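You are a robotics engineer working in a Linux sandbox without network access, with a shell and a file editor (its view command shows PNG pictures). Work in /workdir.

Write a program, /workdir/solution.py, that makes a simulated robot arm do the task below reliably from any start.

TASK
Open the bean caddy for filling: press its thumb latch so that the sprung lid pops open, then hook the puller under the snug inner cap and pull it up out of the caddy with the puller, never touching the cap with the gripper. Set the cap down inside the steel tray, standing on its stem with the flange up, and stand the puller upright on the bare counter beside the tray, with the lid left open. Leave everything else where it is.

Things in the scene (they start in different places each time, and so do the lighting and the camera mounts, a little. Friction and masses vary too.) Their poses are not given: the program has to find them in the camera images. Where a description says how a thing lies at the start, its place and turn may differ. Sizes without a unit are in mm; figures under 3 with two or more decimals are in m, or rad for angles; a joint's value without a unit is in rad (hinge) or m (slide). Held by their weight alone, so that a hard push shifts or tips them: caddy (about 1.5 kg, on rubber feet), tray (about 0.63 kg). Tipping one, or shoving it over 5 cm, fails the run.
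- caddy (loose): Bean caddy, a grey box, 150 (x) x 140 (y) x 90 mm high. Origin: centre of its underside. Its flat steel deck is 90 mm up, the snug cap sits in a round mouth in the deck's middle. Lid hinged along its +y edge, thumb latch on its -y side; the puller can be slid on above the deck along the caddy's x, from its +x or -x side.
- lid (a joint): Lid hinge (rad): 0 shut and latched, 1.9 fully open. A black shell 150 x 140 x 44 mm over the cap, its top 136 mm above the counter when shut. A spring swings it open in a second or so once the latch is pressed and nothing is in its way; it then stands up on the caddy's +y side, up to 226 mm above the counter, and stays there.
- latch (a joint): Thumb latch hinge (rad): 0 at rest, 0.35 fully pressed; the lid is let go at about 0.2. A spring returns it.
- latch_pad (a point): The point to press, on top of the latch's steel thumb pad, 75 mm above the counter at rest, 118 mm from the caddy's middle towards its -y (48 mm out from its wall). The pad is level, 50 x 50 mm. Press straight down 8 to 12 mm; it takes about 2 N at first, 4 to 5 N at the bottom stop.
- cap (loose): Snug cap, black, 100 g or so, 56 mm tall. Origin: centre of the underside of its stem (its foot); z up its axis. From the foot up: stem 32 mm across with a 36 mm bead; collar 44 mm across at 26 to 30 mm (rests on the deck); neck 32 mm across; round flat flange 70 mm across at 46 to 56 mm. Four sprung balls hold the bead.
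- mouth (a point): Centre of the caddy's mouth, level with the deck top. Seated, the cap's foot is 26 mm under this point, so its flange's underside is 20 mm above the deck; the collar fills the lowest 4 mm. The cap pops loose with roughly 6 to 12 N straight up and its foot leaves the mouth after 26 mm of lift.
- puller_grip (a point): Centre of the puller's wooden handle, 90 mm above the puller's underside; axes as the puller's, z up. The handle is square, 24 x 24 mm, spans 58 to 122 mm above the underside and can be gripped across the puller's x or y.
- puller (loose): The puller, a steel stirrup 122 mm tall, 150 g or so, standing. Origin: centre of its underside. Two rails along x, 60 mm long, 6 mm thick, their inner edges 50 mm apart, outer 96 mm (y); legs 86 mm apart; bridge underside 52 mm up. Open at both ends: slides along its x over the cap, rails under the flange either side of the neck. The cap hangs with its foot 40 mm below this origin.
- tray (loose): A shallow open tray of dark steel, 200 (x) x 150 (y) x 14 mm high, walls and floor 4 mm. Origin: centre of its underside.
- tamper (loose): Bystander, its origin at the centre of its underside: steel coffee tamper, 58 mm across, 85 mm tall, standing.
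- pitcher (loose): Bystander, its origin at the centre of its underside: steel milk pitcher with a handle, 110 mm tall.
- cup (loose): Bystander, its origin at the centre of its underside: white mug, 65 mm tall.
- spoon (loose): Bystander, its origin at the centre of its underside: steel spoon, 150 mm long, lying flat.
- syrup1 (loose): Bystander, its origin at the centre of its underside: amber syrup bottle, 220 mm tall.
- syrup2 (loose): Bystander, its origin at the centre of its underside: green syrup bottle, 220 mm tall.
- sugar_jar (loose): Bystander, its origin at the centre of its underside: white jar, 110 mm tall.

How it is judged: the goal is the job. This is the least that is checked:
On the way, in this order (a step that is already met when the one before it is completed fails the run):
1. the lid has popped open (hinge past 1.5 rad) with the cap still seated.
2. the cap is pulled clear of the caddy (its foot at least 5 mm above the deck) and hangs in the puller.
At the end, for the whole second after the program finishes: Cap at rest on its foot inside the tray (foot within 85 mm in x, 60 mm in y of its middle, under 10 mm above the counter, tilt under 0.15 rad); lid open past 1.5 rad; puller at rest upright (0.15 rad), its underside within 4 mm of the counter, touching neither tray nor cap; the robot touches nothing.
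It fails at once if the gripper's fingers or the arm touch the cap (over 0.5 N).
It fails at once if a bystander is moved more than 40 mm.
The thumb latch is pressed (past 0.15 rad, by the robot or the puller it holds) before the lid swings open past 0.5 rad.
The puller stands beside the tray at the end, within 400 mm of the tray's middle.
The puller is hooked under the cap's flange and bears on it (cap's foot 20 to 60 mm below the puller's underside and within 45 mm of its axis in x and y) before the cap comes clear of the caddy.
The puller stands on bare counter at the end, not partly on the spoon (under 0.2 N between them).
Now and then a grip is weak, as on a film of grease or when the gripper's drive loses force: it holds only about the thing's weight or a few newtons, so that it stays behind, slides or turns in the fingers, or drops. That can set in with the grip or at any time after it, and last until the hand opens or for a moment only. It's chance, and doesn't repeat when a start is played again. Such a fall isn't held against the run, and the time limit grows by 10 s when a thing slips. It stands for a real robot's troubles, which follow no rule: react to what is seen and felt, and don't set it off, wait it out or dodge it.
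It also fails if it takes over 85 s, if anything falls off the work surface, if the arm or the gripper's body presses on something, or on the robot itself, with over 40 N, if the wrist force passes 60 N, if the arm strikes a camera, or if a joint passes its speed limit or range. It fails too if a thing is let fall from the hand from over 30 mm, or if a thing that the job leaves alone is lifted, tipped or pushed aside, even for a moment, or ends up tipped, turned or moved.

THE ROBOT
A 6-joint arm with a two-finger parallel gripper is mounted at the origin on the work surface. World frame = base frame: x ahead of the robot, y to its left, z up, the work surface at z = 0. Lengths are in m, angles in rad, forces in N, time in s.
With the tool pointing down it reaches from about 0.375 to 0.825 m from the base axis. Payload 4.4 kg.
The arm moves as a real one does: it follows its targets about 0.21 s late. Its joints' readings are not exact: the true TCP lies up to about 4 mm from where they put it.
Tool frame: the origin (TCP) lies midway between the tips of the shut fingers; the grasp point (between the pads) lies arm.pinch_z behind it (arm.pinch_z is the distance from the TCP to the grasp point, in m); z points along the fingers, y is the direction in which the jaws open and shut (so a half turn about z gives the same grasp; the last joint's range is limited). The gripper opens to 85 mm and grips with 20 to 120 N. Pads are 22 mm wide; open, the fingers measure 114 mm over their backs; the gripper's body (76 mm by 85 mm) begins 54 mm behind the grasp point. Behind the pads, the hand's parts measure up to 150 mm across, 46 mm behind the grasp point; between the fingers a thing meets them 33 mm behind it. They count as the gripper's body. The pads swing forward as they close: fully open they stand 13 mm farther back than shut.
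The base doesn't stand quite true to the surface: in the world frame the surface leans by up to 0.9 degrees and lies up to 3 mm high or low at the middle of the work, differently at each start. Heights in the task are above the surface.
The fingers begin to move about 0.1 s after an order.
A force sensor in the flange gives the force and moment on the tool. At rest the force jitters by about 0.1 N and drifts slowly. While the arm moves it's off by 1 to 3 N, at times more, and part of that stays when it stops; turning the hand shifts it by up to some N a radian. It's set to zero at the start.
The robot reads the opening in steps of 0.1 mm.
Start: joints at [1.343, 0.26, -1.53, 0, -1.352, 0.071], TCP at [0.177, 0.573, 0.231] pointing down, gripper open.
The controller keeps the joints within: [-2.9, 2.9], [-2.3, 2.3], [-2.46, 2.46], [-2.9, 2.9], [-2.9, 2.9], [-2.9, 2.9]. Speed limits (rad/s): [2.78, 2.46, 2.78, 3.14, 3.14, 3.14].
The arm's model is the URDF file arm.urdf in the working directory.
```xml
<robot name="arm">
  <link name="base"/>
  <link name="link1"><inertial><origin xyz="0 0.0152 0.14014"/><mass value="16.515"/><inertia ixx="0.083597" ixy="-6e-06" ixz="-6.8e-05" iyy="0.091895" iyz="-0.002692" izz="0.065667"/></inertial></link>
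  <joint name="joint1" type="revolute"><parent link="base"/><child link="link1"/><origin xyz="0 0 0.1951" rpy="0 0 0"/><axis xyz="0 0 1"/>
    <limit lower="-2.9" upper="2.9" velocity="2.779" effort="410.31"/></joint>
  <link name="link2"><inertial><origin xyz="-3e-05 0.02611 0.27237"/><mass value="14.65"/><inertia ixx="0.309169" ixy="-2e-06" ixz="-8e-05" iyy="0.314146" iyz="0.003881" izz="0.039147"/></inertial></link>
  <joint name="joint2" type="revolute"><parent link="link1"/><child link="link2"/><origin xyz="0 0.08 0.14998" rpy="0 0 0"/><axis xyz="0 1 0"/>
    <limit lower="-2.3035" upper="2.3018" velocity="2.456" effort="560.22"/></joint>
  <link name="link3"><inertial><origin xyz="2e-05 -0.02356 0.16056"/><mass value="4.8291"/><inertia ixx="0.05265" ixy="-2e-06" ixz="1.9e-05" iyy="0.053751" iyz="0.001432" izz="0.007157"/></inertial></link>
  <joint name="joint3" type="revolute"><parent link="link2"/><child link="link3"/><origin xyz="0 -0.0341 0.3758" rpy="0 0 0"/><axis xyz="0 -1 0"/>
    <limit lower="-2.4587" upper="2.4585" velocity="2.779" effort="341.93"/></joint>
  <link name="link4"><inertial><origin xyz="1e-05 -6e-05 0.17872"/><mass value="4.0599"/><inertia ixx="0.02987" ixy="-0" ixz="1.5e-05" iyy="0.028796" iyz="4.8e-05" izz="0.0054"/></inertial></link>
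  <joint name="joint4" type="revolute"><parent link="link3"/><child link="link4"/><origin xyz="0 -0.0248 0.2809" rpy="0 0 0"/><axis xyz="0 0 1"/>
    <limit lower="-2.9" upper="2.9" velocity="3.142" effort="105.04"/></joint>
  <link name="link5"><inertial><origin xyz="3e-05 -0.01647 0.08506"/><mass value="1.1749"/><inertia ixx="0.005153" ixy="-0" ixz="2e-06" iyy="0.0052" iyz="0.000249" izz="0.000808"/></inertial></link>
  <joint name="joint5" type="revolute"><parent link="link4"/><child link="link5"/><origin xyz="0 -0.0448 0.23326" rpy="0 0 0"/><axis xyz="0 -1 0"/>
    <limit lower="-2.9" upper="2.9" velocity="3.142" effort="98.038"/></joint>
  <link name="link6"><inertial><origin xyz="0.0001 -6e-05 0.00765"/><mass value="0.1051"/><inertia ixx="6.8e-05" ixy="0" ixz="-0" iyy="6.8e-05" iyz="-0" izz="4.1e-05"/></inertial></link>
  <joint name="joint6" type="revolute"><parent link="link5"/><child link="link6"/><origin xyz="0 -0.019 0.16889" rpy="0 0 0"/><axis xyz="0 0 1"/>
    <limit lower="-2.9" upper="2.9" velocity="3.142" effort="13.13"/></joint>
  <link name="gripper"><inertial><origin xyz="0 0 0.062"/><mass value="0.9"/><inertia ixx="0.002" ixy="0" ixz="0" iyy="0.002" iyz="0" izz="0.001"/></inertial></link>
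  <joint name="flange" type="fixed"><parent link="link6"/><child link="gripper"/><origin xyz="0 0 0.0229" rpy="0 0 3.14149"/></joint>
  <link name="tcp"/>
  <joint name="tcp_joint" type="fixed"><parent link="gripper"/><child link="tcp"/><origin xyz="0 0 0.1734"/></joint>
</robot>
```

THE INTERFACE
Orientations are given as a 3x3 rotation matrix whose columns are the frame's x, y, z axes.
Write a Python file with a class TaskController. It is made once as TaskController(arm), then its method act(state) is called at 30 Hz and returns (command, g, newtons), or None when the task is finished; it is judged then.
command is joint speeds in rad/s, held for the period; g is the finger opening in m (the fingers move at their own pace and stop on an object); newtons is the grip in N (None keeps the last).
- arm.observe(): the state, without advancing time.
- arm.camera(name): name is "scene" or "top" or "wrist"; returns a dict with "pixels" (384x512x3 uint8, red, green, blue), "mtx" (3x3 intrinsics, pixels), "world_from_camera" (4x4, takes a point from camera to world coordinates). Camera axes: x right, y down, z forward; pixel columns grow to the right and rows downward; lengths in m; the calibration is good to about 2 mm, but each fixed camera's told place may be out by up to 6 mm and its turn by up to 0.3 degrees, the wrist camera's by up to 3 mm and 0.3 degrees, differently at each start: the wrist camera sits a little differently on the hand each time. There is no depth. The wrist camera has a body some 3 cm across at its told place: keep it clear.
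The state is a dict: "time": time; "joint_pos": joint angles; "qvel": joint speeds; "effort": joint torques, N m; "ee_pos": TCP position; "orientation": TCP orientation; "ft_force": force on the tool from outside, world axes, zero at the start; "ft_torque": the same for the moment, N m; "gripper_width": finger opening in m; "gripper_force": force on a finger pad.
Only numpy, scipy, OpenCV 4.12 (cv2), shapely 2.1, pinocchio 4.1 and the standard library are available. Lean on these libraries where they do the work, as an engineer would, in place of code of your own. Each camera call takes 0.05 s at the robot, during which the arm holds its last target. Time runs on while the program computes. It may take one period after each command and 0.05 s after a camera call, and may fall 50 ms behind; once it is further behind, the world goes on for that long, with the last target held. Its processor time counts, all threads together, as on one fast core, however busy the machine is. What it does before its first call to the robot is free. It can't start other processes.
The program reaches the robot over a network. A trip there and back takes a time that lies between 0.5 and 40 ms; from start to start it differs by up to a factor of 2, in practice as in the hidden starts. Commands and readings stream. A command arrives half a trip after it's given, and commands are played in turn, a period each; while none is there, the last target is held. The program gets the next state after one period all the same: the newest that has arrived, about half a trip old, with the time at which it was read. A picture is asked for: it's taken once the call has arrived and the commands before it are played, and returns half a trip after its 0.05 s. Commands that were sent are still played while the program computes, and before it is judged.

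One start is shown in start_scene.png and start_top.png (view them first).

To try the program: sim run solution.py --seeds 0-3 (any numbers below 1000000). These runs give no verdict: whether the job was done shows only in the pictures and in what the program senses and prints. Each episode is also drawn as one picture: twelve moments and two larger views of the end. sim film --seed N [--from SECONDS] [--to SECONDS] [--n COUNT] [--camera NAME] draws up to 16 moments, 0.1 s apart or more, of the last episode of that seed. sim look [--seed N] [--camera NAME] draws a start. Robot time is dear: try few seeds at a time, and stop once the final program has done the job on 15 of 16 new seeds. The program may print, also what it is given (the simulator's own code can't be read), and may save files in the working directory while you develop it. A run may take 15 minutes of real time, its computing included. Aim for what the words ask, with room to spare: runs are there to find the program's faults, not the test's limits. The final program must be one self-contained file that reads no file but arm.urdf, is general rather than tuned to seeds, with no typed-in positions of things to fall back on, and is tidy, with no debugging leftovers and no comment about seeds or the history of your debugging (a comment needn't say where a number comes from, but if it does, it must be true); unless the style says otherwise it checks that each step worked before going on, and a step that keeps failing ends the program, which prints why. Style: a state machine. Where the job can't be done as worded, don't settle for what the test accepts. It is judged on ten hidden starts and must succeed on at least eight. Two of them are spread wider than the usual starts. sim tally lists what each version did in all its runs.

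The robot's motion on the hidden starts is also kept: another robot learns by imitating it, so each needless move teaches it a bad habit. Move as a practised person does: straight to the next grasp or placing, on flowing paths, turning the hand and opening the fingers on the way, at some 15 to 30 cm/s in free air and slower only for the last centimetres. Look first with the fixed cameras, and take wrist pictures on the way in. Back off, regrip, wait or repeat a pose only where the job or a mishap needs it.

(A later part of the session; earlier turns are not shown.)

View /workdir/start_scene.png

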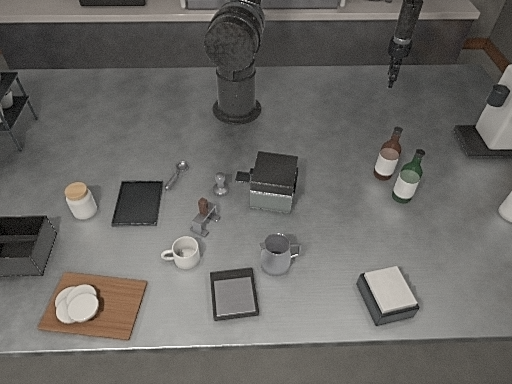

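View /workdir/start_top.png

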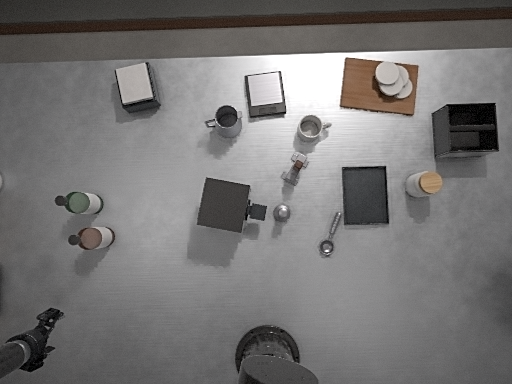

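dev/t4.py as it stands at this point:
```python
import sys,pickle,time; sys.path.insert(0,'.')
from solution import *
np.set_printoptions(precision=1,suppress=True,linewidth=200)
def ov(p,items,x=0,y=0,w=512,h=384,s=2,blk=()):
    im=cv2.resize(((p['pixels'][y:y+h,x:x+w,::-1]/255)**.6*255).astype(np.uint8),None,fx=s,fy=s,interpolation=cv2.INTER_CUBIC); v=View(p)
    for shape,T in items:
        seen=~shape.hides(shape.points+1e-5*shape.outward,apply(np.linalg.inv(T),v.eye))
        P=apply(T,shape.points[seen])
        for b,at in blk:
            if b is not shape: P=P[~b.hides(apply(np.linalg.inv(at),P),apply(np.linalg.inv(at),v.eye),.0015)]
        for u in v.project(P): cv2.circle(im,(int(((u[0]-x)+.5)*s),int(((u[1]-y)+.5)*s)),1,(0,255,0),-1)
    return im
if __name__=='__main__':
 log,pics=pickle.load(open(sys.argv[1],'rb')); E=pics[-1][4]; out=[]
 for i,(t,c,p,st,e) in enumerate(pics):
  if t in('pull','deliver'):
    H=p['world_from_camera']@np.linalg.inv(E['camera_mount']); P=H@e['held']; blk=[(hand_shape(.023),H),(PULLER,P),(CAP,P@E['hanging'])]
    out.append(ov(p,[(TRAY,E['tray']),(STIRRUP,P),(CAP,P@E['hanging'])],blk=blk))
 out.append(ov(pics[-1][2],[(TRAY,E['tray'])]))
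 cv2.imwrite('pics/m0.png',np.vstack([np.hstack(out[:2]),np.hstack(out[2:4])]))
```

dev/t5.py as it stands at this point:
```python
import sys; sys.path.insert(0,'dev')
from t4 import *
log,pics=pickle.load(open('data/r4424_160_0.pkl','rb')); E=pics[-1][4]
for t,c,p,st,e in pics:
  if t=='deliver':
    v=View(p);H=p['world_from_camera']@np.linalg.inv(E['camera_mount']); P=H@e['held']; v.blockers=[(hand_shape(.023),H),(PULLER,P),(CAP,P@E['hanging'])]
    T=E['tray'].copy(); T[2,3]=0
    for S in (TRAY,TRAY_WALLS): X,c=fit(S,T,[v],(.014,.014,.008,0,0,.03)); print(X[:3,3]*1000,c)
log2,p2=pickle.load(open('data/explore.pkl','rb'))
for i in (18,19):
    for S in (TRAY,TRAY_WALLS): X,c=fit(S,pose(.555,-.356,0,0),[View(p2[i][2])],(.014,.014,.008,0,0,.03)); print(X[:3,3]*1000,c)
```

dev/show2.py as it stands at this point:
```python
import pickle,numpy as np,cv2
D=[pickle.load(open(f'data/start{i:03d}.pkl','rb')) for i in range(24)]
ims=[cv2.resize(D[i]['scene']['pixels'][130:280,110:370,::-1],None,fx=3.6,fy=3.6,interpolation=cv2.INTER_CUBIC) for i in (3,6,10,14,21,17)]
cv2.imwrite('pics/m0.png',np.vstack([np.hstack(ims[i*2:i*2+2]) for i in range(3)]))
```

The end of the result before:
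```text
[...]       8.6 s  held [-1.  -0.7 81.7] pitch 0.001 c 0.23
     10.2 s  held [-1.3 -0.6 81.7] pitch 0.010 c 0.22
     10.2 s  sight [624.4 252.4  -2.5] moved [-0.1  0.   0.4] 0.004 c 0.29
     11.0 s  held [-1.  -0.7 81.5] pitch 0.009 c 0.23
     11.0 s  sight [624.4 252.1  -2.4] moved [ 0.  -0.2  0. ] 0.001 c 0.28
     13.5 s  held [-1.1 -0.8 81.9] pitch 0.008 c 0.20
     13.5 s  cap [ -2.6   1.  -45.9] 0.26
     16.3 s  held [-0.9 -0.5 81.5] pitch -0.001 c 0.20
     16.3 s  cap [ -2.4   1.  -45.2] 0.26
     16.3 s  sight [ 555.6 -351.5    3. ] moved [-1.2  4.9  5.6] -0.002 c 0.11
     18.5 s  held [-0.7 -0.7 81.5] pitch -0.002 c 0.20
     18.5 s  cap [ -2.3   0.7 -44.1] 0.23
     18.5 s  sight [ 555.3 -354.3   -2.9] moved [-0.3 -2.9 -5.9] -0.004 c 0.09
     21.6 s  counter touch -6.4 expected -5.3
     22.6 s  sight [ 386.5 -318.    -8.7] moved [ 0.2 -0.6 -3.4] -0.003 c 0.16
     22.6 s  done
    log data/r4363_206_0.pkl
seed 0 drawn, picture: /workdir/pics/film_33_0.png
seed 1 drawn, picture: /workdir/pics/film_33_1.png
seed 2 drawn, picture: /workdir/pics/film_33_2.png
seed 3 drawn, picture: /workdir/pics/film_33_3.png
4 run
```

```bash
cd /workdir; cat > dev/plot.py <<'E'
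import pickle,sys,numpy as np,cv2
def panel(log,t0,t1,W=1900,H=330):
    L=[(s,p,n) for s,p,n in log if t0<=s['time']<=t1]; im=np.full((H,W,3),255,np.uint8)
    t=np.array([s['time'] for s,_,_ in L]); X=((t-t0)/(t1-t0)*(W-1)).astype(int); F=np.array([s['ft_force'] for s,_,_ in L]); F-=np.median(F,0)
    for k in range(-5,6): cv2.line(im,(0,H//2-k*30),(W,H//2-k*30),(220,220,220))
    for y,c in ((F[:,0]*30,(200,200,255)),(F[:,1]*30,(180,240,180)),(F[:,2]*30,(255,0,0))): cv2.polylines(im,[np.c_[X,H//2-y].astype(np.int32)],0,c,1,16)
    for i in range(0,len(L),6): cv2.putText(im,f"{L[i][0]['ee_pos'][2]*1000:.0f}",(X[i],H-5),0,.4,0); cv2.putText(im,f"{t[i]:.1f}",(X[i],12),0,.4,0)
    return im
if __name__=='__main__':
  out=[]
  for f in sys.argv[2:]:
    log,pics=pickle.load(open(f,'rb')); T=[s['time'] for s,p,n in log if n in sys.argv[1].split(',')]
    out.append(panel(log,T[0],T[-1]))
  cv2.imwrite('pics/m0.png',np.vstack(out))
E
python3 dev/plot.py pull,deliver,park data/r4385_298_0.pkl data/r4363_206_0.pkl data/r4424_160_0.pkl; python3 - <<'E'
import pickle,numpy as np
for f in ('4385_298','4363_206'):
  log,pics=pickle.load(open(f'data/r{f}_0.pkl','rb'))
  L=[x for x in log if x[2] in('park','check')]; i=[k for k,x in enumerate(L) if x[2]=='check'][0]
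  for s,p,n in L[i-36:i+3]: print(f"{s['time']:.2f} {p[2]*1000:.1f} {s['ee_pos'][2]*1000:.1f}",s['ft_force'].round(1),round(s['gripper_width'],4),round(s['gripper_force'],1))
  print()
E
```

View /workdir/pics/m0.png

```text
20.02 81.8 88.4 [-3.7 -2.1 -1.4] 0.0231 80.7
20.05 81.4 86.0 [-3.4 -1.6 -1.5] 0.0231 80.7
20.08 81.1 84.1 [-3.5 -1.4 -2. ] 0.0231 80.7
20.12 80.7 82.8 [-2.9 -1.2 -1.7] 0.0231 80.7
20.15 80.3 82.0 [-3.  -1.4 -2.3] 0.0231 80.7
20.18 79.9 81.6 [-3.6 -0.9 -1.7] 0.0231 80.7
20.22 79.5 81.5 [-3.5 -1.6 -1.5] 0.0231 80.7
20.25 79.1 81.4 [-2.8 -1.2 -1.5] 0.0231 80.7
20.28 78.7 81.3 [-3.3 -1.4 -2.1] 0.0231 80.7
20.32 78.3 81.2 [-3.1 -1.3 -1.2] 0.0231 80.7
20.35 77.9 81.2 [-3.2 -1.7 -1.6] 0.0231 80.7
20.38 77.5 81.0 [-3.5 -1.5 -1.7] 0.0231 80.7
20.42 77.1 80.9 [-3.4 -1.5 -1.6] 0.0231 80.7
20.45 76.7 80.8 [-3.3 -1.4 -1.5] 0.0231 80.7
20.48 76.3 80.6 [-3.  -1.1 -1.6] 0.0231 80.7
20.52 75.9 80.5 [-3.4 -1.6 -1.7] 0.0231 80.7
20.55 75.5 80.3 [-3.1 -1.6 -1.7] 0.0231 80.7
20.58 75.1 80.0 [-3.  -1.4 -1.8] 0.0231 80.7
20.62 74.7 79.6 [-3.  -1.1 -1.6] 0.0231 80.7
20.65 74.3 79.1 [-3.2 -1.  -1.4] 0.0231 80.7
20.68 73.9 78.6 [-2.8 -0.9 -1.6] 0.0231 80.7
20.72 73.5 77.9 [-2.8 -1.1 -1.6] 0.0231 80.7
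20.75 73.1 77.3 [-3.2 -0.9 -1.4] 0.0231 80.7
20.78 72.7 76.6 [-3.1 -1.2 -1.8] 0.0231 80.7
20.82 72.4 76.0 [-3.5 -1.  -1.3] 0.0231 80.7
20.85 72.0 75.3 [-3.2 -1.6 -1.5] 0.0231 80.7
20.88 71.6 74.7 [-3.3 -1.6 -1.4] 0.0231 80.7
20.92 71.2 74.2 [-3.  -1.3 -1.3] 0.0231 80.7
20.95 70.8 73.8 [-2.9 -1.5 -1.5] 0.0231 80.7
20.98 70.4 73.4 [-2.8 -1.5 -1.6] 0.0231 80.7
21.02 70.0 73.1 [-5.7 -2.7 16.1] 0.0231 82.9
21.05 69.8 73.0 [-7.9 -3.4 28.2] 0.0232 84.4
21.08 70.2 73.0 [-8.3 -2.8 32.3] 0.0232 84.9
21.12 71.2 73.0 [-8.4 -1.6 32.3] 0.0232 84.9
21.15 72.3 72.9 [-7.9 -0.5 31.2] 0.0232 84.9
21.18 73.0 72.7 [-4.3 -1.  -0.4] 0.0267 0.0
21.22 73.1 72.4 [-3.5 -0.6  0.2] 0.0315 0.0
21.25 73.3 72.2 [-3.3 -1.1  0.2] 0.0364 0.0
21.28 73.9 72.0 [-3.4 -1.   0. ] 0.0414 0.0

20.53 83.8 87.5 [ 0.2 -3.2 -1.7] 0.0231 80.8
20.57 83.4 86.0 [ 0.8 -3.  -1.7] 0.0231 80.8
20.60 83.0 85.0 [ 0.1 -3.1 -1.8] 0.0231 80.8
20.63 82.6 84.4 [ 0.2 -2.9 -2.2] 0.0231 80.8
20.67 82.2 84.2 [-0.2 -3.4 -1.6] 0.0231 80.8
20.70 81.8 84.2 [-0.5 -3.3 -1.4] 0.0231 80.8
20.73 81.4 84.1 [-0.6 -3.2 -1.3] 0.0231 80.8
20.77 81.0 84.0 [-0.7 -3.1 -1.9] 0.0231 80.8
20.80 80.6 83.9 [-0.1 -2.9 -1.5] 0.0231 80.8
20.83 80.2 83.8 [-0.  -3.1 -1.8] 0.0231 80.8
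20.87 79.8 83.7 [ 0.3 -2.8 -1.3] 0.0231 80.8
20.90 79.4 83.5 [ 0.2 -3.2 -1.7] 0.0231 80.8
20.93 79.0 83.4 [ 0.4 -3.1 -1.2] 0.0231 80.8
20.97 78.7 83.2 [ 0.2 -2.6 -1.7] 0.0231 80.8
21.00 78.3 83.0 [ 0.2 -2.5 -1.4] 0.0231 80.8
21.03 77.9 82.7 [ 0.4 -2.6 -1.3] 0.0231 80.8
21.07 77.5 82.3 [ 0.1 -3.1 -1.9] 0.0231 80.8
21.10 77.1 81.8 [-0.2 -3.  -1.1] 0.0231 80.8
21.13 76.7 81.3 [ 0.3 -2.8 -1.2] 0.0231 80.8
21.17 76.3 80.7 [ 0.3 -3.1 -1.2] 0.0231 80.8
21.20 75.9 80.0 [ 0.8 -2.7 -1.4] 0.0231 80.8
21.23 75.5 79.4 [ 0.4 -2.7 -1.5] 0.0231 80.8
21.27 75.1 78.7 [ 0.  -2.6 -2.1] 0.0231 80.8
21.30 74.7 78.1 [ 0.1 -3.2 -1.3] 0.0231 80.8
21.33 74.3 77.5 [ 0. -3. -2.] 0.0231 80.8
21.37 73.9 77.0 [ 0.3 -2.7 -1.6] 0.0231 80.8
21.40 73.5 76.5 [ 0.1 -3.3 -1.1] 0.0231 80.8
21.43 73.1 76.1 [ 0.3 -2.7 -1.7] 0.0231 80.8
21.47 72.7 75.7 [ 0.2 -2.6 -1.5] 0.0231 80.8
21.50 72.3 75.4 [ 0.1 -2.9 -0.4] 0.0231 80.9
21.53 71.9 75.2 [-3.7 -5.6 19.3] 0.0231 83.6
21.57 71.7 75.1 [-5.7 -6.8 32.3] 0.0231 85.1
21.60 72.2 75.1 [-7.2 -5.9 38.7] 0.0231 86.0
21.63 73.2 75.0 [-7.6 -4.7 40.9] 0.0231 86.3
21.67 74.4 75.0 [-7.5 -3.3 42.9] 0.0231 86.5
21.70 75.1 74.7 [-0.4 -2.9 -0.4] 0.0266 0.0
21.73 75.2 74.4 [ 0.5 -3.1  0.1] 0.0315 0.0
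21.77 75.4 74.2 [ 0.4 -2.9  0.5] 0.0364 0.0
21.80 76.0 73.9 [ 0.3 -3.2 -0. ] 0.0414 0.0
```

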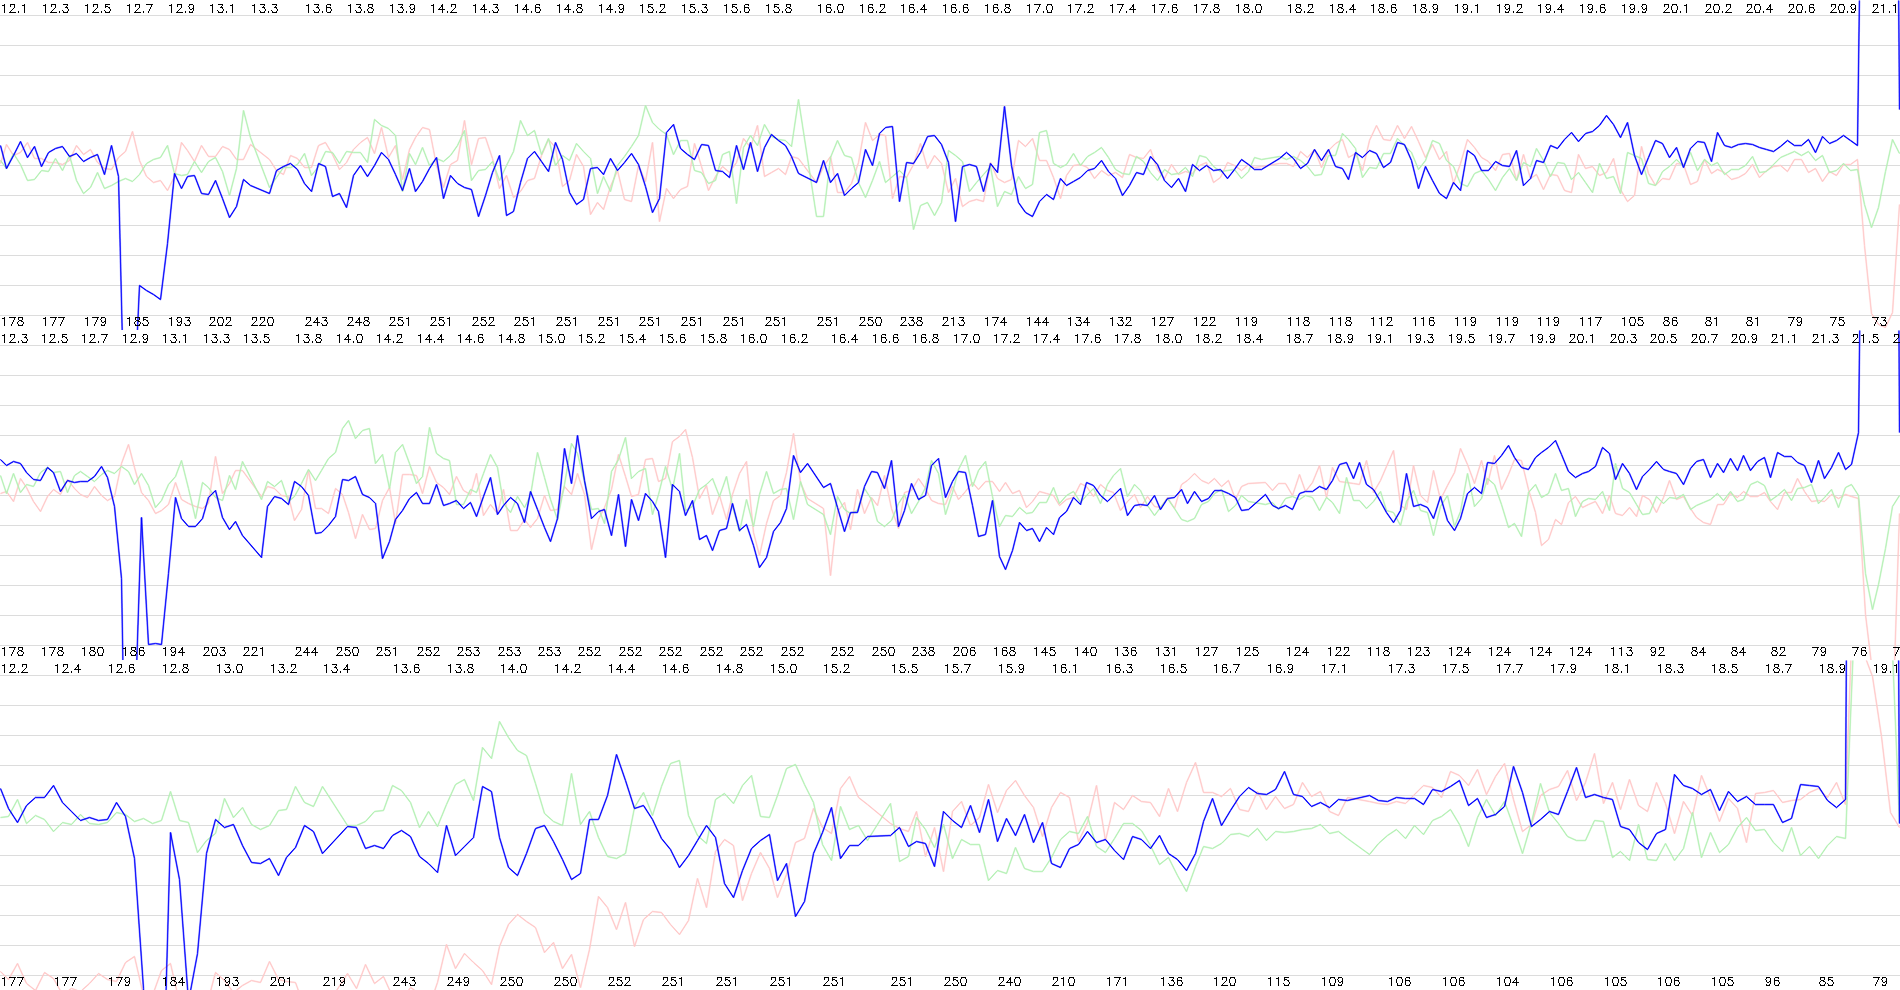

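```bash
cd /workdir; cat > dev/t5.py <<'E'
import sys,glob; sys.path.insert(0,'dev')
from t4 import *
out=[]
for f in ('4385_298','4363_206','4424_160'):
  log,pics=pickle.load(open(f'data/r{f}_0.pkl','rb')); E=pics[-1][4]; row=[]
  for t,c,p,st,e in pics:
   if t in('pull','deliver'):
    v=View(p);H=p['world_from_camera']@np.linalg.inv(E['camera_mount']); P=H@e['held']; v.blockers=[(hand_shape(.023),H),(PULLER,P)]
    X,c=fit(CAP,P@pose(0,0,-.04,0),[v],(.008,.008,0,0,0,0)); print(f,'cap',(np.linalg.inv(P)@X)[:3,3]*1000,c)
    row.append(ov(p,[(CAP,X)],160,145,125,80,5,v.blockers))
    if t=='deliver':
      v.blockers.append((CAP,X)); T=E['tray'].copy(); T[2,3]=-.003
      X,c=fit(TRAY,T,[v],(.014,.014,.008,0,0,.03)); print('     tray',X[:3,3]*1000,c)
  out.append(np.hstack(row))
  t=np.array([s['time'] for s,_,_ in log]); F=np.array([s['ft_force'][2] for s,_,_ in log]); K=Kinematics()
  vz=np.array([(pin.computeFrameJacobian(K.model,K.data,np.array(s['joint_pos']),K.tcp,pin.LOCAL_WORLD_ALIGNED)@s['qvel'])[2] for s,_,_ in log]); a=np.gradient(vz,t)
  m=np.array([n=='deliver' for _,_,n in log])
  for sh in (0,1,2): 
    aa=np.roll(a,sh)[m]; print('shift',sh,np.polyfit(aa,F[m],1).round(2).tolist(),round(np.corrcoef(aa,F[m])[0,1],2))
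cv2.imwrite('pics/m0.png',np.vstack(out))
E
python3 dev/t5.py
```

View /workdir/pics/m0.png

View /workdir/pics/film_33_3.png

```text
4385_298 cap [ -0.2  -0.1 -40. ] 0.17723274
4385_298 cap [ -1.2  -0.5 -40. ] 0.2681407
     tray [ 522.6 -449.1  -11. ] 0.19455898
4385_298 cap [ -1.   -0.3 -40. ] 0.19355538
     tray [ 523.1 -447.4  -12. ] 0.20389283
shift 0 [-1.12, -2.51] -0.37
shift 1 [-1.16, -2.51] -0.38
shift 2 [-0.93, -2.5] -0.31
4363_206 cap [ -0.   -0.7 -40. ] 0.2440725
4363_206 cap [ -1.1   0.1 -40. ] 0.24520496
     tray [ 551.9 -354.6   -6.7] 0.16905981
4363_206 cap [ -1.1   0.2 -40. ] 0.2117072
     tray [ 552.1 -354.2   -6.7] 0.15102232
shift 0 [-1.58, -2.94] -0.46
shift 1 [-1.67, -2.94] -0.49
shift 2 [-1.41, -2.93] -0.42
4424_160 cap [ -0.4  -1.7 -40. ] 0.22999927
4424_160 cap [ -0.7  -1.4 -40. ] 0.16528982
     tray [ 522.1 -201.1   -2.9] 0.2194643
4424_160 cap [ -5.4   0.4 -40. ] 0.12425804
     tray [ 519.3 -200.1   -7.3] 0.20026273
shift 0 [-0.62, -2.34] -0.17
shift 1 [-0.53, -2.34] -0.15
shift 2 [-0.28, -2.33] -0.08
```

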